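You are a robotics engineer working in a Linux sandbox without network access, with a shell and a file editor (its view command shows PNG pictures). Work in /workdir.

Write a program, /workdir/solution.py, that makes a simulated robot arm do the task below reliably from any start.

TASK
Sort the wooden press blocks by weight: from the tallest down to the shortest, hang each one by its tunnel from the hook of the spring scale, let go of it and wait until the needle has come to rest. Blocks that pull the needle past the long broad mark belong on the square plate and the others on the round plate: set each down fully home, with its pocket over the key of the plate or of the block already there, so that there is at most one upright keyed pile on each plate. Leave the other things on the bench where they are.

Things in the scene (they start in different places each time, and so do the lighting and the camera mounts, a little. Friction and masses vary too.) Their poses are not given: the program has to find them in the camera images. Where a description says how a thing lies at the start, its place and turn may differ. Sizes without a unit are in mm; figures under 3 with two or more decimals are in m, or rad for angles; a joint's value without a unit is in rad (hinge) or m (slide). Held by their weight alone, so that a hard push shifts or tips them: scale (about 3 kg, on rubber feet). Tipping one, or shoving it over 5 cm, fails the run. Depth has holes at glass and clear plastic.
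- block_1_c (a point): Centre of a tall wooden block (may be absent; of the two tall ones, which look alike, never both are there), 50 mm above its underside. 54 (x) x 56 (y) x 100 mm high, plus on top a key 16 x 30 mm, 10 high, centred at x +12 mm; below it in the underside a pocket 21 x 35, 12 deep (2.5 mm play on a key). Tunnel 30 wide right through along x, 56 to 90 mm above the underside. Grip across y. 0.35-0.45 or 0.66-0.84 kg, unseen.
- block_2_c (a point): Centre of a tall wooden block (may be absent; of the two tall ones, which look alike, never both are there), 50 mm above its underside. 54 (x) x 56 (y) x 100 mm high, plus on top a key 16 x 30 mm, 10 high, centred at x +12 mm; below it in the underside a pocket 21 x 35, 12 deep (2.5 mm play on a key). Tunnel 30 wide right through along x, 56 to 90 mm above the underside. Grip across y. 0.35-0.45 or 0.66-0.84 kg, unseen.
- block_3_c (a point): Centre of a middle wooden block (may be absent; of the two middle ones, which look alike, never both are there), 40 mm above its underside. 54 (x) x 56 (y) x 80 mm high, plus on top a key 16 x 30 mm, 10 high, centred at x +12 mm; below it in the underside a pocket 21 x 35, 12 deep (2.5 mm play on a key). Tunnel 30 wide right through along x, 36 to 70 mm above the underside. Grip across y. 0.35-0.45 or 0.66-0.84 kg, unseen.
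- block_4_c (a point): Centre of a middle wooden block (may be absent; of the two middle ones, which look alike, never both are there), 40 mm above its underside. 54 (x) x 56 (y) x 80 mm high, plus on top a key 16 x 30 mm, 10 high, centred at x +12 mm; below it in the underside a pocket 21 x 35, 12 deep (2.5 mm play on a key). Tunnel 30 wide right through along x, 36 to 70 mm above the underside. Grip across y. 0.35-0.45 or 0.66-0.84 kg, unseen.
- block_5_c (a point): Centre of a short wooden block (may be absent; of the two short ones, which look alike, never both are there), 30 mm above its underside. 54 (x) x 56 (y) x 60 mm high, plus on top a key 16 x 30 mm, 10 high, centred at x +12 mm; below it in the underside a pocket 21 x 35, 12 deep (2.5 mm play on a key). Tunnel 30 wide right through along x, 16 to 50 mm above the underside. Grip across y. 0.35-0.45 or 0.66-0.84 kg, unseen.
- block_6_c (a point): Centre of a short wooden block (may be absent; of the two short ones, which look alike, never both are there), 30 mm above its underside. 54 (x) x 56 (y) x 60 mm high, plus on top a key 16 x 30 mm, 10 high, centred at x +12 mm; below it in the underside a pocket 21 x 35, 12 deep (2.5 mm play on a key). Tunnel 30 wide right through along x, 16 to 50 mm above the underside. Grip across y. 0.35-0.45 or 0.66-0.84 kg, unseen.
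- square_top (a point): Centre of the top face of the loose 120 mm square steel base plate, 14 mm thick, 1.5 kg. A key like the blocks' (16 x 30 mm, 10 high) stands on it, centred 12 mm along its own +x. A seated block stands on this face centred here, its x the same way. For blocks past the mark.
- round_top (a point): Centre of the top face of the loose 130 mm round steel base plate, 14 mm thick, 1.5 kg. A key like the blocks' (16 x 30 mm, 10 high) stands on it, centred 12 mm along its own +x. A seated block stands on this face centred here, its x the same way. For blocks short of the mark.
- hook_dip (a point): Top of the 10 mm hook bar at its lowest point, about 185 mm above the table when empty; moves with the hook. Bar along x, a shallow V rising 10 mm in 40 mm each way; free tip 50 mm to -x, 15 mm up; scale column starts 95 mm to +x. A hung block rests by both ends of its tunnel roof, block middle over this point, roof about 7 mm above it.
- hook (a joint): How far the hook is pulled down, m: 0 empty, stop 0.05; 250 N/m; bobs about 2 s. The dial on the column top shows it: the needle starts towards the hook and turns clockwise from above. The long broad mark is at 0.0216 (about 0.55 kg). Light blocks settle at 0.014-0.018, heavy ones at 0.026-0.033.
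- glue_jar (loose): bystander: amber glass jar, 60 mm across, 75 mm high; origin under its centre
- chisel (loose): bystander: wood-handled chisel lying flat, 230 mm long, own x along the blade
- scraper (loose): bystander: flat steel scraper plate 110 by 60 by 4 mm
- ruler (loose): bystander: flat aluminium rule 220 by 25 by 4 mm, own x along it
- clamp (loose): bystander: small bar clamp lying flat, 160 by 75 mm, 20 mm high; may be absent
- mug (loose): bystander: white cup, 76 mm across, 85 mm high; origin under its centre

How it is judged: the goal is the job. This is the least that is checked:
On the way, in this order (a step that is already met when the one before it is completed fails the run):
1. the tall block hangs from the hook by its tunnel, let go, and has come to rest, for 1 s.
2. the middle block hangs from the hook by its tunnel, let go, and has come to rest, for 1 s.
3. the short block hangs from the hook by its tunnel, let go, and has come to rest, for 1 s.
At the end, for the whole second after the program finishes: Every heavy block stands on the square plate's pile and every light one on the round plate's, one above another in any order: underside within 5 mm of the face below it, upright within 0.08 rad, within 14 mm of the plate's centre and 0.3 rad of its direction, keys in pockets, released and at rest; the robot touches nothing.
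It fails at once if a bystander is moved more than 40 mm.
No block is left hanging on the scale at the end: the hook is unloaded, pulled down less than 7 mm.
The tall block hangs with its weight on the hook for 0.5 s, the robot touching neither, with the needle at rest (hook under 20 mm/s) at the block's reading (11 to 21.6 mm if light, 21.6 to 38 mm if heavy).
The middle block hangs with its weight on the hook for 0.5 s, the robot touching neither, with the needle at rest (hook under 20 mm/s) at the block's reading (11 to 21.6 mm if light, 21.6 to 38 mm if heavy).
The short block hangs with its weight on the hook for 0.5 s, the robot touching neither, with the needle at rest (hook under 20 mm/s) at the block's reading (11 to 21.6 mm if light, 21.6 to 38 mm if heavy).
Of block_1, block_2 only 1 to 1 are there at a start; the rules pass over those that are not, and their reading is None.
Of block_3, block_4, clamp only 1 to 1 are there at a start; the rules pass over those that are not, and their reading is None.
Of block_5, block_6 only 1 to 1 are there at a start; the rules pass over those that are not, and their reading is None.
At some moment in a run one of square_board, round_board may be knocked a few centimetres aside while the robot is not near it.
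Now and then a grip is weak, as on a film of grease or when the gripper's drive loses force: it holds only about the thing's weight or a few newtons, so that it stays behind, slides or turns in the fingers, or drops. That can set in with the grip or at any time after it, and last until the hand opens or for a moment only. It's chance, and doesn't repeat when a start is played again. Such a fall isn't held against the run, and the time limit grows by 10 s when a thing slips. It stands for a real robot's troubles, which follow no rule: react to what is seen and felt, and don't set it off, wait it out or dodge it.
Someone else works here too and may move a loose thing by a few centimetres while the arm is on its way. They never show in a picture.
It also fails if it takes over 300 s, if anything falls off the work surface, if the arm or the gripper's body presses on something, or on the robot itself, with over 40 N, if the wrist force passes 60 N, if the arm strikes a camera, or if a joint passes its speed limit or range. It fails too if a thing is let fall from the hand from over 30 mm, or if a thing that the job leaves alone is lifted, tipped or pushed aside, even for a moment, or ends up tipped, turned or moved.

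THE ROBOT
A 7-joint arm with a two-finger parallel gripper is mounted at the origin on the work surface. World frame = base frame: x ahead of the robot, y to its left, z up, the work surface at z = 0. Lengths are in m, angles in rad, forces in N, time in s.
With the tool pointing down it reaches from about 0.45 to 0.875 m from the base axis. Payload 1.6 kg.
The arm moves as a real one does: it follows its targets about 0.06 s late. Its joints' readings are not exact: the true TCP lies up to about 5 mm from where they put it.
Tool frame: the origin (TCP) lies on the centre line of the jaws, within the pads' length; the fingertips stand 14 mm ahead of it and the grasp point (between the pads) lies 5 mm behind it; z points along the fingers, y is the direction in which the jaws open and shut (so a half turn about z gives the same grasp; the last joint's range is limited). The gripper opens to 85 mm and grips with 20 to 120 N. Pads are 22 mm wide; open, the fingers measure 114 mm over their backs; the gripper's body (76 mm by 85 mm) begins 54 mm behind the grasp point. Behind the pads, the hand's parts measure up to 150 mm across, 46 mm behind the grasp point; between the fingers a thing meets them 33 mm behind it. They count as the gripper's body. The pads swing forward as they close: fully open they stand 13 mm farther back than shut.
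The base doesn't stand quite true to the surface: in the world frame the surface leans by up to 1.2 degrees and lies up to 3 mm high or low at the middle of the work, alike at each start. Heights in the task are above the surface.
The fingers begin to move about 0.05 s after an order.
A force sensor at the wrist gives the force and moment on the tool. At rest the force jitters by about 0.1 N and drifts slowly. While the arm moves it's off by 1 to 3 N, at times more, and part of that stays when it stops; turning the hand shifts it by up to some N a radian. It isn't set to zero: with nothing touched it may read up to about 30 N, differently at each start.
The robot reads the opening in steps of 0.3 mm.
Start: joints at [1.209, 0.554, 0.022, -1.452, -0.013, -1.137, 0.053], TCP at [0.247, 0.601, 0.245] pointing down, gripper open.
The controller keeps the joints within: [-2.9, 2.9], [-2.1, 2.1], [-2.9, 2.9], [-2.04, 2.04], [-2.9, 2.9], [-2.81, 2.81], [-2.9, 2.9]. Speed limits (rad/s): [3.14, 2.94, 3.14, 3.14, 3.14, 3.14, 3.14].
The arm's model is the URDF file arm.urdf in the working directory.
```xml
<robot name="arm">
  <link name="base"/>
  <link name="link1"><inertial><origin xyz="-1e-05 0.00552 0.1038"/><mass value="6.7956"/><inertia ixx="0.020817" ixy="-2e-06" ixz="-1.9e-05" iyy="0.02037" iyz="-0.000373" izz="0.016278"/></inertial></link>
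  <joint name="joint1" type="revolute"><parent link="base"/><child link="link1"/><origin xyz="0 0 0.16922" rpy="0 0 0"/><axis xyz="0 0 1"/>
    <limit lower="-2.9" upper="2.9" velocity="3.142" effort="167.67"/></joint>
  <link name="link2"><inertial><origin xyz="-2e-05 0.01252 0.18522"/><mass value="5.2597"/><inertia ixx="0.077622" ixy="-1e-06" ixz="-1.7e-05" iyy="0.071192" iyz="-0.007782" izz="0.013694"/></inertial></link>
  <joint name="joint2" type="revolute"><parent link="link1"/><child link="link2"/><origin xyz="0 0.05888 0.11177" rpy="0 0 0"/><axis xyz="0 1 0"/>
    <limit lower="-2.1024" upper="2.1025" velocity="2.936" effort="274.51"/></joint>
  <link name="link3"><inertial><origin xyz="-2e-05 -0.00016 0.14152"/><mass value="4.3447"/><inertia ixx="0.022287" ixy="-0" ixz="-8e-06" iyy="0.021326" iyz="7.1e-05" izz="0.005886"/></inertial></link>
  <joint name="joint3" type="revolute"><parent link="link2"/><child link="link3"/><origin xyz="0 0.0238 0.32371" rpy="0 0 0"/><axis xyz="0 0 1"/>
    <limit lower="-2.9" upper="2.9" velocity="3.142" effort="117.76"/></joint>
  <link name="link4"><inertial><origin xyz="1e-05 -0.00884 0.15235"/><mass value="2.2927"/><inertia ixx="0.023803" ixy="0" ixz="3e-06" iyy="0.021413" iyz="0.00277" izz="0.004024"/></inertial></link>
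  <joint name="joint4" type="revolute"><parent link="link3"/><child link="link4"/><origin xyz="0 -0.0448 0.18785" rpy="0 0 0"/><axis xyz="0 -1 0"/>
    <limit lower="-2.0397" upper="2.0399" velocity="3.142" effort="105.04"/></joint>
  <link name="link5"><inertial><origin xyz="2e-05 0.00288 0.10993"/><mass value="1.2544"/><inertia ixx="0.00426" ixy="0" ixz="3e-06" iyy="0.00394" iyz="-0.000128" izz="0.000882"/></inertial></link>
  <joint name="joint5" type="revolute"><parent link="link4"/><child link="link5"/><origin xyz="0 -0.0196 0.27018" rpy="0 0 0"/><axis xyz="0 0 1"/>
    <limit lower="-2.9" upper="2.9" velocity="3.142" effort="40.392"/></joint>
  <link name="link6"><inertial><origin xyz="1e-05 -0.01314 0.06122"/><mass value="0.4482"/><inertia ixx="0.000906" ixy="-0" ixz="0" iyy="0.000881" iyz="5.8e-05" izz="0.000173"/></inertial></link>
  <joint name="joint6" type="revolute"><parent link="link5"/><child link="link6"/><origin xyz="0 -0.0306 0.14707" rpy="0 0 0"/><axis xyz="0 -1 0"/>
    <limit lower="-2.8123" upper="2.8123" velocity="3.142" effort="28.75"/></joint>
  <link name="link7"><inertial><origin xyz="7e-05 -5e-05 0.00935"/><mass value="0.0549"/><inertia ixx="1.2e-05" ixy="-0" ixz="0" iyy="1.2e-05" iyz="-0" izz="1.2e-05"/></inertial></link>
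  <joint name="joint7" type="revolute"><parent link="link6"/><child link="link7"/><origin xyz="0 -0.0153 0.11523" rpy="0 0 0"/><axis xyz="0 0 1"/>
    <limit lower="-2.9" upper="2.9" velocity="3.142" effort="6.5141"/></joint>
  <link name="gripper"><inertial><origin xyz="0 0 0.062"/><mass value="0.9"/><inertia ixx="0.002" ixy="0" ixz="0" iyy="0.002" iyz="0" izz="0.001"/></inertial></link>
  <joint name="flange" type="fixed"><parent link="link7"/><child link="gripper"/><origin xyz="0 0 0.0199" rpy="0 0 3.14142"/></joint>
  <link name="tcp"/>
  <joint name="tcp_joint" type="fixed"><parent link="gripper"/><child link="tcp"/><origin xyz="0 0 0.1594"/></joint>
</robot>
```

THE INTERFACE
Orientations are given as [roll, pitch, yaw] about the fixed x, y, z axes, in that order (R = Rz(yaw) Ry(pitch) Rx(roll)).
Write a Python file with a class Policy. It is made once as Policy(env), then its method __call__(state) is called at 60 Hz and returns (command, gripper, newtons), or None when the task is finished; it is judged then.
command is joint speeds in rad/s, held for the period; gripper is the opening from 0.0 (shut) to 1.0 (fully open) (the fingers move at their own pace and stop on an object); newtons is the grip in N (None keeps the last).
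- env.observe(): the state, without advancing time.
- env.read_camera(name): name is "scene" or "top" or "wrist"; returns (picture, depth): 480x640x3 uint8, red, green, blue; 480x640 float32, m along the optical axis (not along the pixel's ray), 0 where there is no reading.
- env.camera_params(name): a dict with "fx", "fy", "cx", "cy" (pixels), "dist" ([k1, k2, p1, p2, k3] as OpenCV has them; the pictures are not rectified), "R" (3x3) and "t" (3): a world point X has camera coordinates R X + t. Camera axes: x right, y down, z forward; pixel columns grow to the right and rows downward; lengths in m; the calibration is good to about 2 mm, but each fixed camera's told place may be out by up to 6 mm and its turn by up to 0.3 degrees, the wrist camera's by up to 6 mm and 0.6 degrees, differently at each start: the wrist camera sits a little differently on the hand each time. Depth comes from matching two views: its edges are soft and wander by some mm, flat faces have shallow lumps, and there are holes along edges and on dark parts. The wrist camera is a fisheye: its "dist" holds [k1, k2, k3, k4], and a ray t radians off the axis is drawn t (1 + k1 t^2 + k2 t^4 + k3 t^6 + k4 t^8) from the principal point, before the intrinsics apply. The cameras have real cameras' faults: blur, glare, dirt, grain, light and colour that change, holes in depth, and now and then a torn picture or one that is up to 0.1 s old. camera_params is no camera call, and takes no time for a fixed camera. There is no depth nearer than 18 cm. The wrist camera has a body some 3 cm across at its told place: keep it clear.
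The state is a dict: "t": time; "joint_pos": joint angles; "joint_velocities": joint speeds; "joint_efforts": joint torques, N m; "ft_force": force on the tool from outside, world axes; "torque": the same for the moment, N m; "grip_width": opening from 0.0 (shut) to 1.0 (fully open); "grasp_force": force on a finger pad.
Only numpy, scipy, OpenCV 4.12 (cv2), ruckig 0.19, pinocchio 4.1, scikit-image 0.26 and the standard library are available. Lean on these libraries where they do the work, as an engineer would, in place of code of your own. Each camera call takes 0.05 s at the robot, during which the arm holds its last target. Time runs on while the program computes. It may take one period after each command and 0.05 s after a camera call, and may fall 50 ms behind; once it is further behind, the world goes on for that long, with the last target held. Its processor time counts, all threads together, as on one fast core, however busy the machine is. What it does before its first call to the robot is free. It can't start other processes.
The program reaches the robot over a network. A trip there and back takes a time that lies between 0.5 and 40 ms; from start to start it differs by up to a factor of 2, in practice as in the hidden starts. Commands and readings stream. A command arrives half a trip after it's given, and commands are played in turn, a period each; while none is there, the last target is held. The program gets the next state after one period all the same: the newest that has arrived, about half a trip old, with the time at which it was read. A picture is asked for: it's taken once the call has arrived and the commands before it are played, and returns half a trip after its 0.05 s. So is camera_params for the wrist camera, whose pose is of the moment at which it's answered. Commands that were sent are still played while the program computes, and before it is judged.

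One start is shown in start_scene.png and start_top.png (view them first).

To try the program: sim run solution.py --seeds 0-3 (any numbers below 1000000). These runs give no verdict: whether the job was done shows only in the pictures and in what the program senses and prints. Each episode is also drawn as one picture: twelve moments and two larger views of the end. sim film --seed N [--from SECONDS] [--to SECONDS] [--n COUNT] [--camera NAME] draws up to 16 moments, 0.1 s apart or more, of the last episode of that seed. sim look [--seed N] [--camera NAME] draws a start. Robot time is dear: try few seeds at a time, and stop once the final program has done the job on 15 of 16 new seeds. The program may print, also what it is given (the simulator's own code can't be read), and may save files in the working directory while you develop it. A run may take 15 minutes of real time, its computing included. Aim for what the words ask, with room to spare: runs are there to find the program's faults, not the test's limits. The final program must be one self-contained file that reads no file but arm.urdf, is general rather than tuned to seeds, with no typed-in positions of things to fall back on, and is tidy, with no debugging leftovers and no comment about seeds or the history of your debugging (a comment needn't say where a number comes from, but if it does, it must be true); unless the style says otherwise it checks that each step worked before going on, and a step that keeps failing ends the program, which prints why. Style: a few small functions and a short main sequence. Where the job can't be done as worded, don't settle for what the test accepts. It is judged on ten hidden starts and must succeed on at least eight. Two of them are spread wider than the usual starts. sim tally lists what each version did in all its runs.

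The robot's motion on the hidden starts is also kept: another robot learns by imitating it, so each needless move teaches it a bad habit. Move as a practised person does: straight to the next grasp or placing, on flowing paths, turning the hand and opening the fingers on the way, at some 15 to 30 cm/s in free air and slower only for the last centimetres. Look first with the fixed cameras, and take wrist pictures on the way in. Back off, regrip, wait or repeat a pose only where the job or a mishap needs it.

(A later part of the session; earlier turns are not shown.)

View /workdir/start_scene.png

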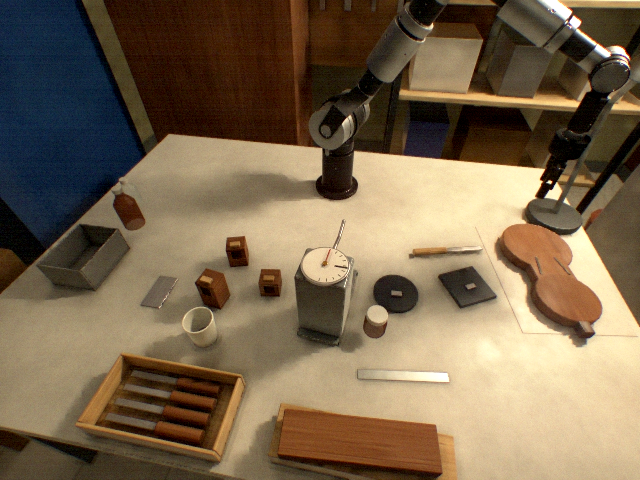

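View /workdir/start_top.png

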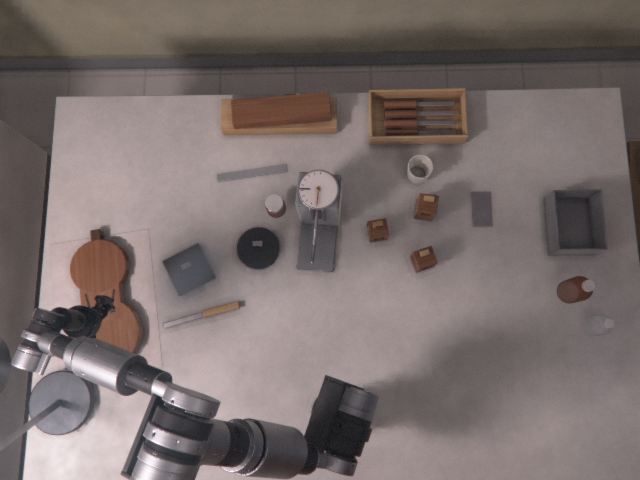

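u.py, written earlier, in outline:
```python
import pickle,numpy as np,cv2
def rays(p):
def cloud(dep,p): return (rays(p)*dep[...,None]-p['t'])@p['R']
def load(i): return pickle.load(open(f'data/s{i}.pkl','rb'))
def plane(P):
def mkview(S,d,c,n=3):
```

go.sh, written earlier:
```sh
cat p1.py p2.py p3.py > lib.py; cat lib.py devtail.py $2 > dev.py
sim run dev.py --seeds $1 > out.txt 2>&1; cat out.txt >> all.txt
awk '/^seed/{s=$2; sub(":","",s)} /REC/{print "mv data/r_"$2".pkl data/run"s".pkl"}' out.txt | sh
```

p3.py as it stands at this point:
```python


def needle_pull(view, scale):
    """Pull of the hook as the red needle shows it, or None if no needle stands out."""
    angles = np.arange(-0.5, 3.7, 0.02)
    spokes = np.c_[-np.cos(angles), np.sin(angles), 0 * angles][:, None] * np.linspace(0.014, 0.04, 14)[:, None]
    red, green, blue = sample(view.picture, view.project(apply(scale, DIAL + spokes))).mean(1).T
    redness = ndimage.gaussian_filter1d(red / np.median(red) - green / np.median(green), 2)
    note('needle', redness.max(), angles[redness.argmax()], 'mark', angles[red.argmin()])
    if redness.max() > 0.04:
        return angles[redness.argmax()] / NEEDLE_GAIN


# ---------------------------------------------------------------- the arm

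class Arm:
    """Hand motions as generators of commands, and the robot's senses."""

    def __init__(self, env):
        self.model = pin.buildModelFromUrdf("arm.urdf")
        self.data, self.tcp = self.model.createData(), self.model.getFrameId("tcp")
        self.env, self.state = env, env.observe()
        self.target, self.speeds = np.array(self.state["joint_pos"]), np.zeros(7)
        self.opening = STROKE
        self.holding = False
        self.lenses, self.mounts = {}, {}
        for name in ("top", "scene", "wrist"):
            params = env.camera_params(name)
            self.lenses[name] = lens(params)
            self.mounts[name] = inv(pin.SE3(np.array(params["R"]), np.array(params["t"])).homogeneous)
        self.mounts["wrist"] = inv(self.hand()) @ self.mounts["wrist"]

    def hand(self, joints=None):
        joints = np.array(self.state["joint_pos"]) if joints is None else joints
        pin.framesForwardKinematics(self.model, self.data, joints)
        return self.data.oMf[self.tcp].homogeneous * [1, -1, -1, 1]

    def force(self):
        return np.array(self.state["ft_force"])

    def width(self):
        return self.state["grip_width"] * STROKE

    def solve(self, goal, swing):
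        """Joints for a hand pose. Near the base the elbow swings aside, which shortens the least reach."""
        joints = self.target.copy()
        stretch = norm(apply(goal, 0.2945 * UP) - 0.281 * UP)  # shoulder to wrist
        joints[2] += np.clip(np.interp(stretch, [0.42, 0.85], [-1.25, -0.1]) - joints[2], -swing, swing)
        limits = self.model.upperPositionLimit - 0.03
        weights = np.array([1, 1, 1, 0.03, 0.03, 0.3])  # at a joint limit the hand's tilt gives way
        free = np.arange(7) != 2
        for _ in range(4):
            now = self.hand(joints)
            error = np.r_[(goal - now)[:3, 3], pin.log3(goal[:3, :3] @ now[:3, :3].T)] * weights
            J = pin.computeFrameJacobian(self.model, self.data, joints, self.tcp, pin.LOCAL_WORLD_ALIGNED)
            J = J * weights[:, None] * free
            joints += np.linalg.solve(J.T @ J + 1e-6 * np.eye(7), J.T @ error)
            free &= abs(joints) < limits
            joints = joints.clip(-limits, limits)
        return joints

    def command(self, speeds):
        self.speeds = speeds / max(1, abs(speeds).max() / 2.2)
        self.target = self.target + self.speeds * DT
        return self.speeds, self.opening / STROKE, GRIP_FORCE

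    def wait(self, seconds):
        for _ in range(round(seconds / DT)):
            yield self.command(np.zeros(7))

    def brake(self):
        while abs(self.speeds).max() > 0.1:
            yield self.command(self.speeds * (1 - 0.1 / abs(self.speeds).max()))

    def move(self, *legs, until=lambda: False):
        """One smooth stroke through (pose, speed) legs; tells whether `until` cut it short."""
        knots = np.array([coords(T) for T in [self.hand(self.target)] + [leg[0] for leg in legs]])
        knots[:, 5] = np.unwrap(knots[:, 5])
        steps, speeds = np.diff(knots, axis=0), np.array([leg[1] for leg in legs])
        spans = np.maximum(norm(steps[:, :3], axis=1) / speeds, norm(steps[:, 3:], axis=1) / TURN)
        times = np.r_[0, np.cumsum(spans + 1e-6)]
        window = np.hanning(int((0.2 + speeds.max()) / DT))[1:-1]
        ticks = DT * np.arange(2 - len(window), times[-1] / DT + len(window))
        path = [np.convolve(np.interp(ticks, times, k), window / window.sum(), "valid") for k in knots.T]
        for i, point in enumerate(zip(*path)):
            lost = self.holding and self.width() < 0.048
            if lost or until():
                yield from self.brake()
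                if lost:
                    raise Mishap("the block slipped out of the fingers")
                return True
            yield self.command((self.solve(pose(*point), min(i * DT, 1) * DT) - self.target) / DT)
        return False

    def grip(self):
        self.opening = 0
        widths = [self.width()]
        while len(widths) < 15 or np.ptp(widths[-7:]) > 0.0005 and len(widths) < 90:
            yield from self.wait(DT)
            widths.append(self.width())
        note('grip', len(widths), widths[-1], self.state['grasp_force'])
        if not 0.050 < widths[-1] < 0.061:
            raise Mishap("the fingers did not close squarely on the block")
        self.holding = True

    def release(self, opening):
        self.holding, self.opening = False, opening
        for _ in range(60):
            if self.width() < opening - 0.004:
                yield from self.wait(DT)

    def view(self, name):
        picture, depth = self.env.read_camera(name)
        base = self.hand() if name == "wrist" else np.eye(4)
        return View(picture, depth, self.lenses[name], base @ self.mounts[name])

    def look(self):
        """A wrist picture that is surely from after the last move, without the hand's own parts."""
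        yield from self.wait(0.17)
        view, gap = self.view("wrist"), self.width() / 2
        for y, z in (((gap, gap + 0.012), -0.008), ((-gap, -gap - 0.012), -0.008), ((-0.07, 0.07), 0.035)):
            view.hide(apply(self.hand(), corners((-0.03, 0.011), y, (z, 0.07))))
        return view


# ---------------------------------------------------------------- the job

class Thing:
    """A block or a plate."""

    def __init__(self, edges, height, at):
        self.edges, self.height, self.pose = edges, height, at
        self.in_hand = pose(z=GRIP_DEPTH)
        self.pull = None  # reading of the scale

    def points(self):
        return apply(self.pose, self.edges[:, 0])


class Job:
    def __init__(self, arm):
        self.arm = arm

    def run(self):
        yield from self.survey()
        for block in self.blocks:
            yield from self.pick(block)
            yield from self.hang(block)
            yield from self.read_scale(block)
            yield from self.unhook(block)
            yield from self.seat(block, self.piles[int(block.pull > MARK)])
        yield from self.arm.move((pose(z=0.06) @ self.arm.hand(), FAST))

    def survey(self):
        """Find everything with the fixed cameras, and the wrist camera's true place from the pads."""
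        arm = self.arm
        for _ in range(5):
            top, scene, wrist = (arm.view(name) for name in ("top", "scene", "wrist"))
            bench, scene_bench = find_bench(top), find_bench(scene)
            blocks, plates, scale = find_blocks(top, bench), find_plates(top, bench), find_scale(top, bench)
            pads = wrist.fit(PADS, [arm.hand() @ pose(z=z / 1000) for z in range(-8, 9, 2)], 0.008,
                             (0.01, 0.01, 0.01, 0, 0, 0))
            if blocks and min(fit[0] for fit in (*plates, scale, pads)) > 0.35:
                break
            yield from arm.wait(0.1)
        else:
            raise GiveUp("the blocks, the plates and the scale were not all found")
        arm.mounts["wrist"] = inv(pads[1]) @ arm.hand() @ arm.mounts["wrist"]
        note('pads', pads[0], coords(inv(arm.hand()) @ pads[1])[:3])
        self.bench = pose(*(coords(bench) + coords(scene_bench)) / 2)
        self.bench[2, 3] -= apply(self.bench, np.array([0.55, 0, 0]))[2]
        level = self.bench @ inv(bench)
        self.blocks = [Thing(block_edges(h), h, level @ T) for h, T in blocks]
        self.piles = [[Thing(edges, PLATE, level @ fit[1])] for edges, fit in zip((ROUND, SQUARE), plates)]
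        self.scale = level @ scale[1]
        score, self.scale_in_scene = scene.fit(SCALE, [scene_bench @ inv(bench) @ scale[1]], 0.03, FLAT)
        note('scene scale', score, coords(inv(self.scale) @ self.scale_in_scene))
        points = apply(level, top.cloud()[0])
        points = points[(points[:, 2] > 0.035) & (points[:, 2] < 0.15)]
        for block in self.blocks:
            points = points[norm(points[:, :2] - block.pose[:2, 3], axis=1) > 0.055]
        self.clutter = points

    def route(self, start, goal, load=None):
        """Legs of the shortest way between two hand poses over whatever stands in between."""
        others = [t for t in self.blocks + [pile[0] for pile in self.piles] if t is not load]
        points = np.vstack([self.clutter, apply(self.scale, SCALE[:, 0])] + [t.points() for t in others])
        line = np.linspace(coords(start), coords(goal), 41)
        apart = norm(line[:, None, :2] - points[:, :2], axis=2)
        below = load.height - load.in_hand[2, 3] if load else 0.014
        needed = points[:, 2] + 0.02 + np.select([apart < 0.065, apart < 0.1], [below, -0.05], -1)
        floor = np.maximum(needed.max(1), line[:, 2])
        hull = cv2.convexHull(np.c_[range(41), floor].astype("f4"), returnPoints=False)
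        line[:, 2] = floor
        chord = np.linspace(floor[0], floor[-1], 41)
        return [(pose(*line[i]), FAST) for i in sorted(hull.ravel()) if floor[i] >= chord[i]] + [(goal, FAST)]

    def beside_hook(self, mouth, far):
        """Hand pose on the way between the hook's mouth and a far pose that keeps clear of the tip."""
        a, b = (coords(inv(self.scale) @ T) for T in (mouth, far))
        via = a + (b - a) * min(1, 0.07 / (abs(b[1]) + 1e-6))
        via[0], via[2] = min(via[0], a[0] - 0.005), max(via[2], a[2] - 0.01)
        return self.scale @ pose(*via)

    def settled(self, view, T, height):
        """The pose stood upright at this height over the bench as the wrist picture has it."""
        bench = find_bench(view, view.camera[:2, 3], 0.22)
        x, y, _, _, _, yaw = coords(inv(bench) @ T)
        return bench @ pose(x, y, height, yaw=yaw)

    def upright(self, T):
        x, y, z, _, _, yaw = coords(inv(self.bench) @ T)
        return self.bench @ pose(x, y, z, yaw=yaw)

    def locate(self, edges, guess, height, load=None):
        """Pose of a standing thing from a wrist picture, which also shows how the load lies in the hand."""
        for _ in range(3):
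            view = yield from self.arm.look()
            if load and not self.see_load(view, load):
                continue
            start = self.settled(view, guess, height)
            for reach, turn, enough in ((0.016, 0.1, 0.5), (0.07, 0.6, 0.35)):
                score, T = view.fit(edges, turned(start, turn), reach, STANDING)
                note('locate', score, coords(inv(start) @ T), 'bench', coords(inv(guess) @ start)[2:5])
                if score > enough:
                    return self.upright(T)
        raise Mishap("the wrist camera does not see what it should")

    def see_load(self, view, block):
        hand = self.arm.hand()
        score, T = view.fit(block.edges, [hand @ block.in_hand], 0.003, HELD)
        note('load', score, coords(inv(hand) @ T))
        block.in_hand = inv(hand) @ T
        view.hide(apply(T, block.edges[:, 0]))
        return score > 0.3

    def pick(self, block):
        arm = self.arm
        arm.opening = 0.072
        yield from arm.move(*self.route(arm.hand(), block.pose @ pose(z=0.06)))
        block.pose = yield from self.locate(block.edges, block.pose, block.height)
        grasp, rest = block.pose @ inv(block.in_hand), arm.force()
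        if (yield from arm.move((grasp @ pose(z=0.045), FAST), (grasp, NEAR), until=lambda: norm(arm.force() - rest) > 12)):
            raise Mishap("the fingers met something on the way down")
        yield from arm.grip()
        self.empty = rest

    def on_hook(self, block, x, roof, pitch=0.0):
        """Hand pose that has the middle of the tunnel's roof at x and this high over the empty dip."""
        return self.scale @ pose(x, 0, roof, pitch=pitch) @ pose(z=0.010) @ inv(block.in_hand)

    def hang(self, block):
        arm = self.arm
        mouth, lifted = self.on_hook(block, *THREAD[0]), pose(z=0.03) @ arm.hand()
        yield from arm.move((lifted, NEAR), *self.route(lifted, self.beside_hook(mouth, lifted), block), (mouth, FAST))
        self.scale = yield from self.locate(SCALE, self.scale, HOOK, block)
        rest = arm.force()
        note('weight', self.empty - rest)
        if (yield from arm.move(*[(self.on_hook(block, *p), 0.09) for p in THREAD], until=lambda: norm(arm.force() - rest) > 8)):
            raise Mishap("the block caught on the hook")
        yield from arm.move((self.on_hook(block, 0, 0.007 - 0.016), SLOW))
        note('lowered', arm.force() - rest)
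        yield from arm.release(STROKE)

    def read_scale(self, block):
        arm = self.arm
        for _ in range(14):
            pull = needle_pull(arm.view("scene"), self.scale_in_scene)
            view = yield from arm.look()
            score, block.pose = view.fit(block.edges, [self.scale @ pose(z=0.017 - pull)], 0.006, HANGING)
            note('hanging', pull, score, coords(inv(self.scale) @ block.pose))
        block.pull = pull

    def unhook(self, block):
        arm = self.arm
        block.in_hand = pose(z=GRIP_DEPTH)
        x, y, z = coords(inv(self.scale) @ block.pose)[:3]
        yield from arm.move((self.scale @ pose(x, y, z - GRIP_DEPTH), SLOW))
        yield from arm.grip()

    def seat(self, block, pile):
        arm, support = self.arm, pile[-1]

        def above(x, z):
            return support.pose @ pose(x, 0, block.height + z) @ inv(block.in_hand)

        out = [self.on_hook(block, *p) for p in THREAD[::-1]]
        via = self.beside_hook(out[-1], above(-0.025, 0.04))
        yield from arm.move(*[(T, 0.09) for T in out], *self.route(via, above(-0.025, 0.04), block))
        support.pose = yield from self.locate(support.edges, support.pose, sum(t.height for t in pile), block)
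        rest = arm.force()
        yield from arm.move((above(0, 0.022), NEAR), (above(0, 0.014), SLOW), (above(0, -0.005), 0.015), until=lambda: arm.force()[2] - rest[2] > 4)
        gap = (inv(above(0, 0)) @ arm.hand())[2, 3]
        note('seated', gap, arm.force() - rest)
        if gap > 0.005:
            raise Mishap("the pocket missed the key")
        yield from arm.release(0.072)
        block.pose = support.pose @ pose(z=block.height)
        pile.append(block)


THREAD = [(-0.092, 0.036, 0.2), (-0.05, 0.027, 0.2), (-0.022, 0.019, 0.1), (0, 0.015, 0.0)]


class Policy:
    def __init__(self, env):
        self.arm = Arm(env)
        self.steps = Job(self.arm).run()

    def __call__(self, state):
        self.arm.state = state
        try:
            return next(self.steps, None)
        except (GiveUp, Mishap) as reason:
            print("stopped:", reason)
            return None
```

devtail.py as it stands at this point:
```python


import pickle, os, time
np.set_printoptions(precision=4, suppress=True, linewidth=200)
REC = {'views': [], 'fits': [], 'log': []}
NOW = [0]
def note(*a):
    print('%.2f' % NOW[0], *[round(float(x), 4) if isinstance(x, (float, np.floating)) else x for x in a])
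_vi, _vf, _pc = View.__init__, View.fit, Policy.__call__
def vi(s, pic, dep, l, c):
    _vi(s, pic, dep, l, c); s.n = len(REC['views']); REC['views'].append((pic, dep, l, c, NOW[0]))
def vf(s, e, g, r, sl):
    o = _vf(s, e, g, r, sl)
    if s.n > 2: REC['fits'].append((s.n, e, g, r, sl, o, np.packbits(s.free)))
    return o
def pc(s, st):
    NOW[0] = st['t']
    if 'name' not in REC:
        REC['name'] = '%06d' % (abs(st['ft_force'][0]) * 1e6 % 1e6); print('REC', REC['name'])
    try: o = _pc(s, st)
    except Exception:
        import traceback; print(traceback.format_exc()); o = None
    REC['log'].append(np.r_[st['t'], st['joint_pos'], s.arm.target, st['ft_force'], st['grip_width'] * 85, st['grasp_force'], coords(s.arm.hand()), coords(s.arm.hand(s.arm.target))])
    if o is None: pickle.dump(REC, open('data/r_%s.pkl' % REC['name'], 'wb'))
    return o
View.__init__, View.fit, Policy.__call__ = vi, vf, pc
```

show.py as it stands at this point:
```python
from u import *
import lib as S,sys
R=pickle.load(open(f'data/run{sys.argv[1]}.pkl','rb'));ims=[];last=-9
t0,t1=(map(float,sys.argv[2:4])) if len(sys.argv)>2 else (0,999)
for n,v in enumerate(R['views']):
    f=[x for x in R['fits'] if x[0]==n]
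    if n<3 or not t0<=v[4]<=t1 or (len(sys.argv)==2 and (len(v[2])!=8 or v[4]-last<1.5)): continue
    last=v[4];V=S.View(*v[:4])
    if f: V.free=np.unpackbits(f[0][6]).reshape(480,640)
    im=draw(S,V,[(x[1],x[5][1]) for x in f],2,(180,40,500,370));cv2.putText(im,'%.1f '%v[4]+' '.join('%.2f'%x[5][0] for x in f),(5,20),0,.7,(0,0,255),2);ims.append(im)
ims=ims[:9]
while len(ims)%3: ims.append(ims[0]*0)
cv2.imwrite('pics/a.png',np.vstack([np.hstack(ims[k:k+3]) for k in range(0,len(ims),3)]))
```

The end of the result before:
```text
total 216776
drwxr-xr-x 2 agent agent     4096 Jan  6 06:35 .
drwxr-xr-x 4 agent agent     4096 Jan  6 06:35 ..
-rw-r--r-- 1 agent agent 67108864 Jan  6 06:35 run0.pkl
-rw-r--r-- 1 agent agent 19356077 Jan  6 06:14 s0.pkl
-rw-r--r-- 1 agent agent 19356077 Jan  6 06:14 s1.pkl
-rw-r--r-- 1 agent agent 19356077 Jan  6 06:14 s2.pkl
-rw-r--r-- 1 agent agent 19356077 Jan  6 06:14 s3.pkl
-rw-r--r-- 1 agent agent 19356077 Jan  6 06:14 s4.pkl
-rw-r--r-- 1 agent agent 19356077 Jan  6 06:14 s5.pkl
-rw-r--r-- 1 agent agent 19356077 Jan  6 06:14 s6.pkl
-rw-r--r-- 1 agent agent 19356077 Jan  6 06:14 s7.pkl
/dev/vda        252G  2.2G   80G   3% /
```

```bash
cd /workdir; python3 - <<'E'
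s=open('p3.py').read()
a=s.index('    def read_scale');b=s.index('    def unhook')
s=s[:a]+'''    def read_scale(self, block):
        """Watch the needle and the hanging block until both have stood still for a while."""
        arm, seen, begun = self.arm, [], self.arm.state["t"]
        while arm.state["t"] < begun + 15:
            view = yield from arm.look()
            pull = needle_pull(arm.view("scene"), self.scale_in_scene)
            if pull is None:
                continue
            score, block.pose = view.fit(block.edges, [self.scale @ pose(z=0.017 - pull)], 0.006, HANGING)
            note('hanging', pull, score, coords(inv(self.scale) @ block.pose))
            seen.append([arm.state["t"], pull, *apply(block.pose, -0.05 * UP)[:2]])
            while np.ptp(seen, axis=0)[1:].max() > 0.002:
                seen.pop(0)
            if seen[-1][0] - seen[0][0] > 1.5:
                block.pull = pull
                return
        raise Mishap("no rest")

'''+s[b:]
s=s.replace("0.007 - 0.016), SLOW","0.007 - np.clip((self.empty - rest)[2] / 250 - 0.002, 0.014, 0.03)), SLOW")
s=s.replace("    note('needle', redness.max(), angles[redness.argmax()], 'mark', angles[red.argmin()])\n","    note('needle', redness.max(), 'mark', angles[red.argmin()])\n")
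open('p3.py','w').write(s)
s=open('devtail.py').read()
s=s.replace("    if o is None: pickle","    if o is None: REC['views'] = [(v[0], v[1][::2, ::2].astype('f2'), *v[2:]) for v in REC['views']]; REC['views'] = [(cv2.imencode('.jpg', v[0], [1, 98])[1], *v[1:]) for v in REC['views']]; pickle")
open('devtail.py','w').write(s)
E
cat >> u.py <<'E'
def rview(S,v): return S.View(cv2.imdecode(v[0],1),np.kron(v[1].astype('f4'),np.ones((2,2),'f4')),v[2],v[3])
def run(i): return pickle.load(open(f'data/run{i}.pkl','rb'))
E
sed -i 's/S.View(\*v\[:4\])/rview(S,v)/' show.py; sed -i 's|/REC/|/^ *REC /|' go.sh
time sh go.sh 1-6; grep -v -e needle -e hanging out.txt
```

```text
seed 1: ran (7.61 s, 0.51 s of it while the program computed)
  peaks (forces smoothed over 0.04 s; joint_speed as a share of its limit): {'wrist_N': 7.21, 'joint_speed': 0.5}
  printed:
    REC 949200
    0.00 pads 0.8111 [-0.0023  0.0045  0.0013]
    0.00 scene scale 0.6158 [ 0.0071 -0.015   0.0001 -0.0012 -0.0004 -0.0035]
    4.28 locate 0.8489 [ 0.0027 -0.0173 -0.0021  0.0004 -0.0007 -0.0022] bench [-0.0004 -0.0088  0.0024]
    5.58 grip 18 0.0548 84.8707
    stopped: the block slipped out of the fingers
seed 2: ran (7.64 s, 0.22 s of it while the program computed)
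  peaks (forces smoothed over 0.04 s; joint_speed as a share of its limit): {'wrist_N': 7.8, 'joint_speed': 0.53}; upsets: ['block_1 was moved 19 mm at 3.6 s']
  printed:
    REC 494539
    0.00 pads 0.9118 [-0.0045 -0.0004 -0.0002]
    0.00 scene scale 0.6248 [-0.0101  0.0012 -0.0032  0.0004  0.0037  0.0143]
    4.38 locate 0.9182 [ 0.002  -0.0163 -0.0025 -0.0029  0.0014 -0.0343] bench [ 0.0014 -0.0254  0.0053]
    5.67 grip 18 0.0548 85.5622
    stopped: the block slipped out of the fingers
seed 3: ran (51.96 s, 0.97 s of it while the program computed)
  peaks (forces smoothed over 0.04 s; joint_speed as a share of its limit): {'wrist_N': 11.71, 'joint_speed': 0.45}; upsets: ['block_1 was moved 25 mm at 3.3 s', 'round_board knocked at 36.8 s']
  printed:
    REC 044901
    0.00 pads 0.8261 [0.0003 0.0002 0.0032]
    0.00 scene scale 0.6509 [ 0.0007  0.0057  0.0018  0.0017 -0.0004 -0.0048]
    4.48 locate 0.3481 [-0.0041  0.0161 -0.0001  0.0021  0.0013 -0.0579] bench [-0.0029  0.013   0.0036]
    4.48 locate 0.7337 [-0.0219  0.0172 -0.0014 -0.0005  0.0028 -0.0376] bench [-0.0029  0.013   0.0036]
    6.17 grip 18 0.0548 85.1605
    8.39 load 0.8783 [-0.0002 -0.      0.0189  0.0023  0.0069  0.0119]
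    8.39 locate 0.5812 [ 0.0014  0.0032  0.0002  0.0031 -0.0002 -0.0178] bench [-0.0012  0.0068  0.0033]
    8.39 weight [-0.2625  0.3106  8.3534]
    10.67 lowered [0.4176 0.8409 6.1597]
    13.74 grip 24 0.0548 86.2018
    17.18 load 0.7668 [0.0008 0.0002 0.0205 0.0037 0.0033 0.0071]
    17.18 locate 0.8703 [ 0.0014  0.0059 -0.001  -0.0022 -0.0006 -0.0247] bench [0.0009 0.0087 0.0031]
    18.81 seated -0.0006 [-1.4743 -1.388  10.2109]
    22.26 locate 0.7328 [-0.0006  0.0024 -0.0014 -0.0028  0.0009 -0.0092] bench [-0.0037  0.0077  0.0018]
    23.54 grip 18 0.0548 85.05
    25.71 load 0.9212 [-0.0003 -0.0004  0.0193  0.0043  0.0059  0.0027]
    25.71 locate 0.5964 [ 0.0005  0.0001  0.0002  0.0038 -0.0006 -0.0001] bench [-0.0002  0.0081  0.0022]
    25.71 weight [-0.0083  0.7385  4.6374]
    27.69 lowered [0.561  0.2581 3.303 ]
    30.48 grip 24 0.0548 86.2065
    33.19 load 0.808 [ 0.0005 -0.0002  0.0192  0.0006 -0.0013  0.0022]
    33.19 locate 0.8416 [ 0.0014  0.0049 -0.001  -0.0023 -0.0005 -0.0248] bench [-0.      0.0103 -0.0004]
    34.81 seated -0.0005 [-0.3297  0.2671  4.5244]
    37.16 locate 0.78 [-0.0001  0.0032 -0.0017 -0.0022  0.0004  0.0085] bench [-0.0014  0.0068  0.0015]
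    38.44 grip 18 0.0548 85.0404
    40.21 load 0.9297 [-0.0011 -0.0003  0.0189  0.0005  0.0004  0.0014]
    40.21 locate 0.5993 [-0.0001  0.      0.0002  0.0032 -0.0005  0.0002] bench [-0.0001  0.0081  0.0022]
    40.21 weight [0.5741 0.1746 4.3655]
    42.19 lowered [0.5279 0.5782 2.9372]
    45.00 grip 24 0.0548 87.5261
    47.65 load 0.8343 [-0.     -0.0009  0.0189  0.     -0.006   0.0016]
    47.65 locate 0.2871 [-0.0084 -0.0175  0.0002 -0.0021 -0.0006 -0.0568] bench [0.0011 0.0082 0.0014]
    47.65 locate 0.7807 [-0.0194  0.0407  0.0005  0.0034  0.0027  0.0181] bench [0.0011 0.0082 0.0014]
    49.78 seated -0.0032 [-1.2873  0.3028  4.8309]
seed 4: ran (36.05 s, 0.4 s of it while the program computed)
  peaks (forces smoothed over 0.04 s; joint_speed as a share of its limit): {'wrist_N': 9.96, 'joint_speed': 0.44}
  printed:
    REC 992785
    0.00 pads 0.9332 [ 0.0014  0.0004 -0.0042]
    0.00 scene scale 0.6106 [-0.0012 -0.0043  0.0096 -0.001   0.0024 -0.006 ]
    4.77 locate 0.903 [-0.0016 -0.0079 -0.0006 -0.0003 -0.0012 -0.0213] bench [-0.0019 -0.0089  0.0017]
    6.05 grip 18 0.0548 85.5917
    8.92 load 0.8068 [-0.0006 -0.0001  0.0185 -0.0016  0.0031 -0.009 ]
    8.92 locate 0.5666 [ 0.0019 -0.0043  0.0002 -0.0021  0.0004 -0.0108] bench [-0.0012  0.0063  0.0008]
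    8.92 weight [-0.8146 -1.4775  6.8172]
    11.09 lowered [ 0.4541 -0.403   5.2592]
    13.90 grip 24 0.0548 88.4628
    17.02 load 0.8405 [ 0.0006 -0.0001  0.0203 -0.0068  0.0166  0.0013]
    17.02 locate 0.896 [ 0.0045 -0.0017 -0.0011 -0.0017 -0.001  -0.0075] bench [-0.0017  0.0089  0.0032]
    18.58 seated 0.001 [-4.3185 -0.8848 11.7146]
    22.17 locate 0.8285 [ 0.0064 -0.0064 -0.0014 -0.0035 -0.0001 -0.0138] bench [-0.001   0.0047  0.0021]
    23.45 grip 18 0.0548 84.8316
    26.17 load 0.8472 [-0.0009 -0.0002  0.0192 -0.0016  0.0035 -0.0031]
    26.17 locate 0.6166 [-0.0001 -0.0001 -0.0002 -0.0003  0.0005 -0.0009] bench [-0.0002  0.0037  0.0004]
    26.17 weight [0.1641 0.3089 3.7906]
    28.12 lowered [ 0.3353 -0.2896  2.3419]
    30.86 grip 24 0.0544 88.6798
    33.62 load 0.6536 [ 0.0004  0.0001  0.0209 -0.0052 -0.003  -0.0039]
    33.62 locate 0.9111 [ 0.0044 -0.0048 -0.0018 -0.0022  0.0001 -0.0632] bench [-0.0011 -0.0007 -0.0033]
    34.70 seated 0.0085 [-1.4068 -0.4757  7.6626]
    stopped: the pocket missed the key
seed 5: ran (7.71 s, 0.4 s of it while the program computed)
  peaks (forces smoothed over 0.04 s; joint_speed as a share of its limit): {'wrist_N': 7.41, 'joint_speed': 0.32}
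  printed:
    REC 994195
    0.00 pads 0.9296 [ 0.0042 -0.001  -0.0018]
    0.00 scene scale 0.5761 [ 0.0009 -0.0057  0.0033 -0.0023  0.0018  0.0055]
    4.52 locate 0.8222 [ 0.0024 -0.0042  0.0005  0.0022  0.0003  0.0198] bench [-0.0049  0.0022 -0.0019]
    5.81 grip 18 0.0548 85.7644
    stopped: the block slipped out of the fingers
seed 6: ran (7.89 s, 0.61 s of it while the program computed)
  peaks (forces smoothed over 0.04 s; joint_speed as a share of its limit): {'wrist_N': 4.87, 'joint_speed': 0.32}
  printed:
    REC 764774
    0.00 pads 0.9267 [-0.0002 -0.0014  0.0048]
    0.00 scene scale 0.5902 [ 0.0082  0.0022  0.0074  0.0032 -0.0007  0.0039]
    4.69 locate 0.6575 [ 0.0011 -0.0025 -0.0011 -0.0021 -0.0011  0.0151] bench [-0.0036  0.0039  0.0044]
    5.97 grip 18 0.0548 84.9738
    stopped: the block slipped out of the fingers
seed 1 drawn, picture: /workdir/pics/film_15_1.png
seed 2 drawn, picture: /workdir/pics/film_15_2.png
seed 3 drawn, picture: /workdir/pics/film_15_3.png
seed 4 drawn, picture: /workdir/pics/film_15_4.png
seed 5 drawn, picture: /workdir/pics/film_15_5.png
seed 6 drawn, picture: /workdir/pics/film_15_6.png
6 run

real	2m18.970s
user	0m0.054s
sys	0m0.022s
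```

```bash
cd /workdir; cat > lg.py <<'E'
from u import *
import sys
L=np.array(run(sys.argv[1])['log']);t0,t1=map(float,sys.argv[2:4]);k=int(sys.argv[4]) if len(sys.argv)>4 else 4
for r in L[(L[:,0]>=t0)&(L[:,0]<=t1)][::k]: print('%.2f'%r[0],'F',r[15:18].round(1),'w %.1f g %.1f'%tuple(r[18:20]),r[20:23],((r[26:29]-r[20:23])*1000).round(1))
E
python3 lg.py 1 5.3 7 3; echo; python3 lg.py 6 5.7 7 3; echo;  python3 lg.py 4 34.2 35 2; sim film --seed 1 --from 5.4 --to 7 --n 12 --camera wrist; python3 show.py 4
```

View /workdir/pics/a.png

```text
5.31 F [ -0.3 -12.4  -5.4] w 71.9 g 0.0 [ 0.3873 -0.27    0.0736] [-0.6 -0.3  0.3]
5.36 F [ -0.1 -12.6  -5.5] w 70.5 g 0.0 [ 0.3873 -0.2701  0.074 ] [-0.6 -0.2 -0. ]
5.41 F [ -0.3 -12.6  -5.7] w 64.0 g 0.0 [ 0.3873 -0.2702  0.0743] [-0.6 -0.1 -0.3]
5.46 F [  0.2 -13.1  -4.5] w 56.8 g 0.9 [ 0.3873 -0.2702  0.0744] [-0.6 -0.1 -0.5]
5.51 F [ -0.7 -13.1  -9.7] w 54.8 g 85.0 [ 0.3872 -0.2703  0.0749] [-0.5 -0.  -0.9]
5.56 F [  0.2 -12.2  -8.8] w 54.8 g 84.9 [ 0.3871 -0.2702  0.0748] [-0.4 -0.1 -0.9]
5.61 F [  0.2 -12.1  -7.8] w 54.8 g 84.9 [ 0.3871 -0.2703  0.0748] [-0.4 -0.  -0.8]
5.66 F [ -0.8 -12.8  -6. ] w 54.8 g 85.0 [ 0.387  -0.2703  0.0749] [-0.4  0.  -0.6]
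5.71 F [ -0.3 -12.7  -9.4] w 54.8 g 84.7 [ 0.387  -0.2703  0.0749] [-0.3  0.   0.3]
5.76 F [  0.1 -12.1  -7.8] w 55.5 g 20.2 [ 0.3871 -0.2703  0.0753] [-0.4  0.   1.9]
5.81 F [ -0.1 -12.7  -7.1] w 55.5 g 11.2 [ 0.3864 -0.2705  0.0766] [0.4 0.2 3.8]
5.86 F [  0.  -12.9  -6.9] w 55.5 g 10.0 [ 0.3855 -0.2707  0.079 ] [1.3 0.5 5.8]
5.91 F [ -1.2 -11.6  -7.6] w 55.5 g 8.8 [ 0.3849 -0.2709  0.0828] [1.9 1.1 7.4]
5.96 F [ -1.3 -12.7  -7.6] w 55.5 g 7.4 [ 0.3849 -0.2707  0.088 ] [2.  2.7 8.3]
6.01 F [ -0.2 -14.2  -5.9] w 55.5 g 6.0 [ 0.385  -0.2701  0.0942] [1.8 5.7 8.5]
6.06 F [  0.1 -15.6  -4.7] w 55.5 g 6.7 [ 0.3853 -0.268   0.1012] [1.3 9.9 8.3]
6.11 F [ -0.1 -15.3  -5.5] w 53.8 g 0.5 [ 0.386  -0.2632  0.1081] [ 0.4 13.9  8.4]
6.16 F [  1.1 -12.8  -6.4] w 46.2 g 0.0 [ 0.3861 -0.2552  0.115 ] [-0.1 16.1  8.6]
6.21 F [ -1.1 -11.6  -4.3] w 38.7 g 0.5 [ 0.3858 -0.2453  0.1221] [-0.3 13.3  6.3]
6.26 F [  0.2 -10.2  -3.4] w 30.8 g 0.0 [ 0.3862 -0.2356  0.1283] [-1.   7.   2.5]
6.31 F [  0.1 -10.9  -5.2] w 22.6 g 0.0 [ 0.387  -0.2291  0.1323] [-1.8  0.9 -1.2]

5.71 F [-5.5 15.2  1.9] w 71.9 g 0.0 [ 0.6615 -0.2049  0.0778] [-0. -0.  0.]
5.76 F [-5.6 15.4  2.1] w 70.5 g 0.0 [ 0.6615 -0.205   0.0778] [-0. -0.  0.]
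5.81 F [-5.5 15.   2. ] w 64.0 g 0.0 [ 0.6615 -0.205   0.0778] [-0.  0.  0.]
5.86 F [-5.4 15.3  2. ] w 56.8 g 0.0 [ 0.6615 -0.205   0.0779] [-0.  -0.  -0.1]
5.91 F [-4.8 15.6 -1.4] w 54.8 g 84.8 [ 0.6617 -0.2052  0.0783] [-0.2  0.3 -0.5]
5.96 F [-5.5 15.1 -0.4] w 54.8 g 84.9 [ 0.6616 -0.2053  0.0783] [-0.1  0.3 -0.5]
6.01 F [-5.  15.3  0.1] w 54.8 g 85.0 [ 0.6616 -0.2052  0.0783] [-0.1  0.3 -0.4]
6.06 F [-5.1 15.7  0.4] w 54.8 g 85.0 [ 0.6616 -0.2052  0.0783] [-0.1  0.3 -0.2]
6.11 F [-5.1 15.4 -0.4] w 54.8 g 85.0 [ 0.6616 -0.2052  0.0783] [-0.1  0.3  0.7]
6.16 F [-5.2 15.3 -1.5] w 55.5 g 34.8 [ 0.6616 -0.2052  0.0786] [-0.1  0.2  2.5]
6.21 F [-5.5 15.4 -0.3] w 55.5 g 28.5 [ 0.6614 -0.2052  0.0797] [0.1 0.1 4.6]
6.26 F [-5.3 15.6 -0.1] w 55.5 g 26.3 [ 0.6607 -0.2052  0.0821] [0.8 0.1 6.6]
6.31 F [-5.8 14.7 -0.6] w 55.5 g 22.9 [ 0.6604 -0.2048  0.086 ] [ 0.7 -0.1  8.2]
6.36 F [-5.2 15.8 -0. ] w 55.5 g 19.0 [ 0.6604 -0.2043  0.0914] [-0.5  0.1  9.3]
6.41 F [-5.2 16.3 -0.2] w 55.5 g 15.1 [ 0.66   -0.204   0.0981] [-2.9  1.4 10. ]
6.46 F [-4.5 14.1 -0.8] w 55.1 g 21.9 [ 0.659  -0.2034  0.1058] [-6.3  3.3 10.5]
6.51 F [-3.4 16.4 -0.2] w 51.7 g 0.0 [ 0.6556 -0.2015  0.1141] [-9.3  5.  11.4]
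6.56 F [-5.9 13.8  1.6] w 43.8 g 0.0 [ 0.6495 -0.1984  0.1232] [-8.4  4.9  9.2]

34.20 F [-13.9   0.7  -9.3] w 54.4 g 88.3 [0.3819 0.1735 0.0872] [ 0.5  0.5 -2.8]
34.23 F [-14.2   0.4  -8.3] w 54.4 g 88.3 [0.383  0.1732 0.0855] [-0.6  0.7 -2.6]
34.27 F [-14.2   0.2  -9. ] w 54.4 g 88.3 [0.3833 0.1733 0.0838] [-0.9  0.6 -2. ]
34.30 F [-14.7   0.4  -9.1] w 54.4 g 88.3 [0.3832 0.1738 0.0822] [-0.8  0.1 -1.3]
34.33 F [-15.    0.8  -9.6] w 54.4 g 88.3 [0.3831 0.1742 0.0809] [-0.7 -0.2 -0.6]
34.37 F [-14.9   0.6  -9.5] w 54.4 g 88.3 [0.383  0.1741 0.08  ] [-0.6 -0.2 -0.2]
34.40 F [-15.2   0.6  -9.3] w 54.4 g 88.3 [0.383  0.1739 0.0794] [-0.5 -0.  -0.1]
34.43 F [-15.1   0.6  -9.5] w 54.4 g 88.3 [0.3829 0.1738 0.079 ] [-0.5  0.1 -0.2]
34.47 F [-14.9   1.   -9.3] w 54.4 g 88.3 [0.3829 0.1738 0.0788] [-0.4  0.1 -0.5]
34.50 F [-14.7   0.7  -8.6] w 54.4 g 88.3 [0.3829 0.1739 0.0786] [-0.4  0.  -0.8]
34.53 F [-15.    0.8  -8.7] w 54.4 g 88.3 [0.3829 0.174  0.0784] [-0.4 -0.1 -1.1]
34.57 F [-15.    0.8  -8.4] w 54.4 g 88.3 [0.3829 0.1741 0.078 ] [-0.4 -0.2 -1.3]
34.60 F [-14.4   1.1  -8.5] w 54.4 g 88.3 [0.3829 0.1742 0.0777] [-0.4 -0.3 -1.4]
34.63 F [-14.5   0.7  -8.2] w 54.4 g 88.3 [0.3829 0.1743 0.0772] [-0.4 -0.4 -1.4]
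34.67 F [-14.8   0.5  -8.5] w 54.4 g 88.3 [0.3828 0.1743 0.0767] [-0.3 -0.4 -1.4]
34.70 F [-16.4   0.4  -1.1] w 54.4 g 89.2 [0.3827 0.1743 0.0762] [-0.2 -0.4 -1.2]
picture: /workdir/pics/part_0_1.png
```

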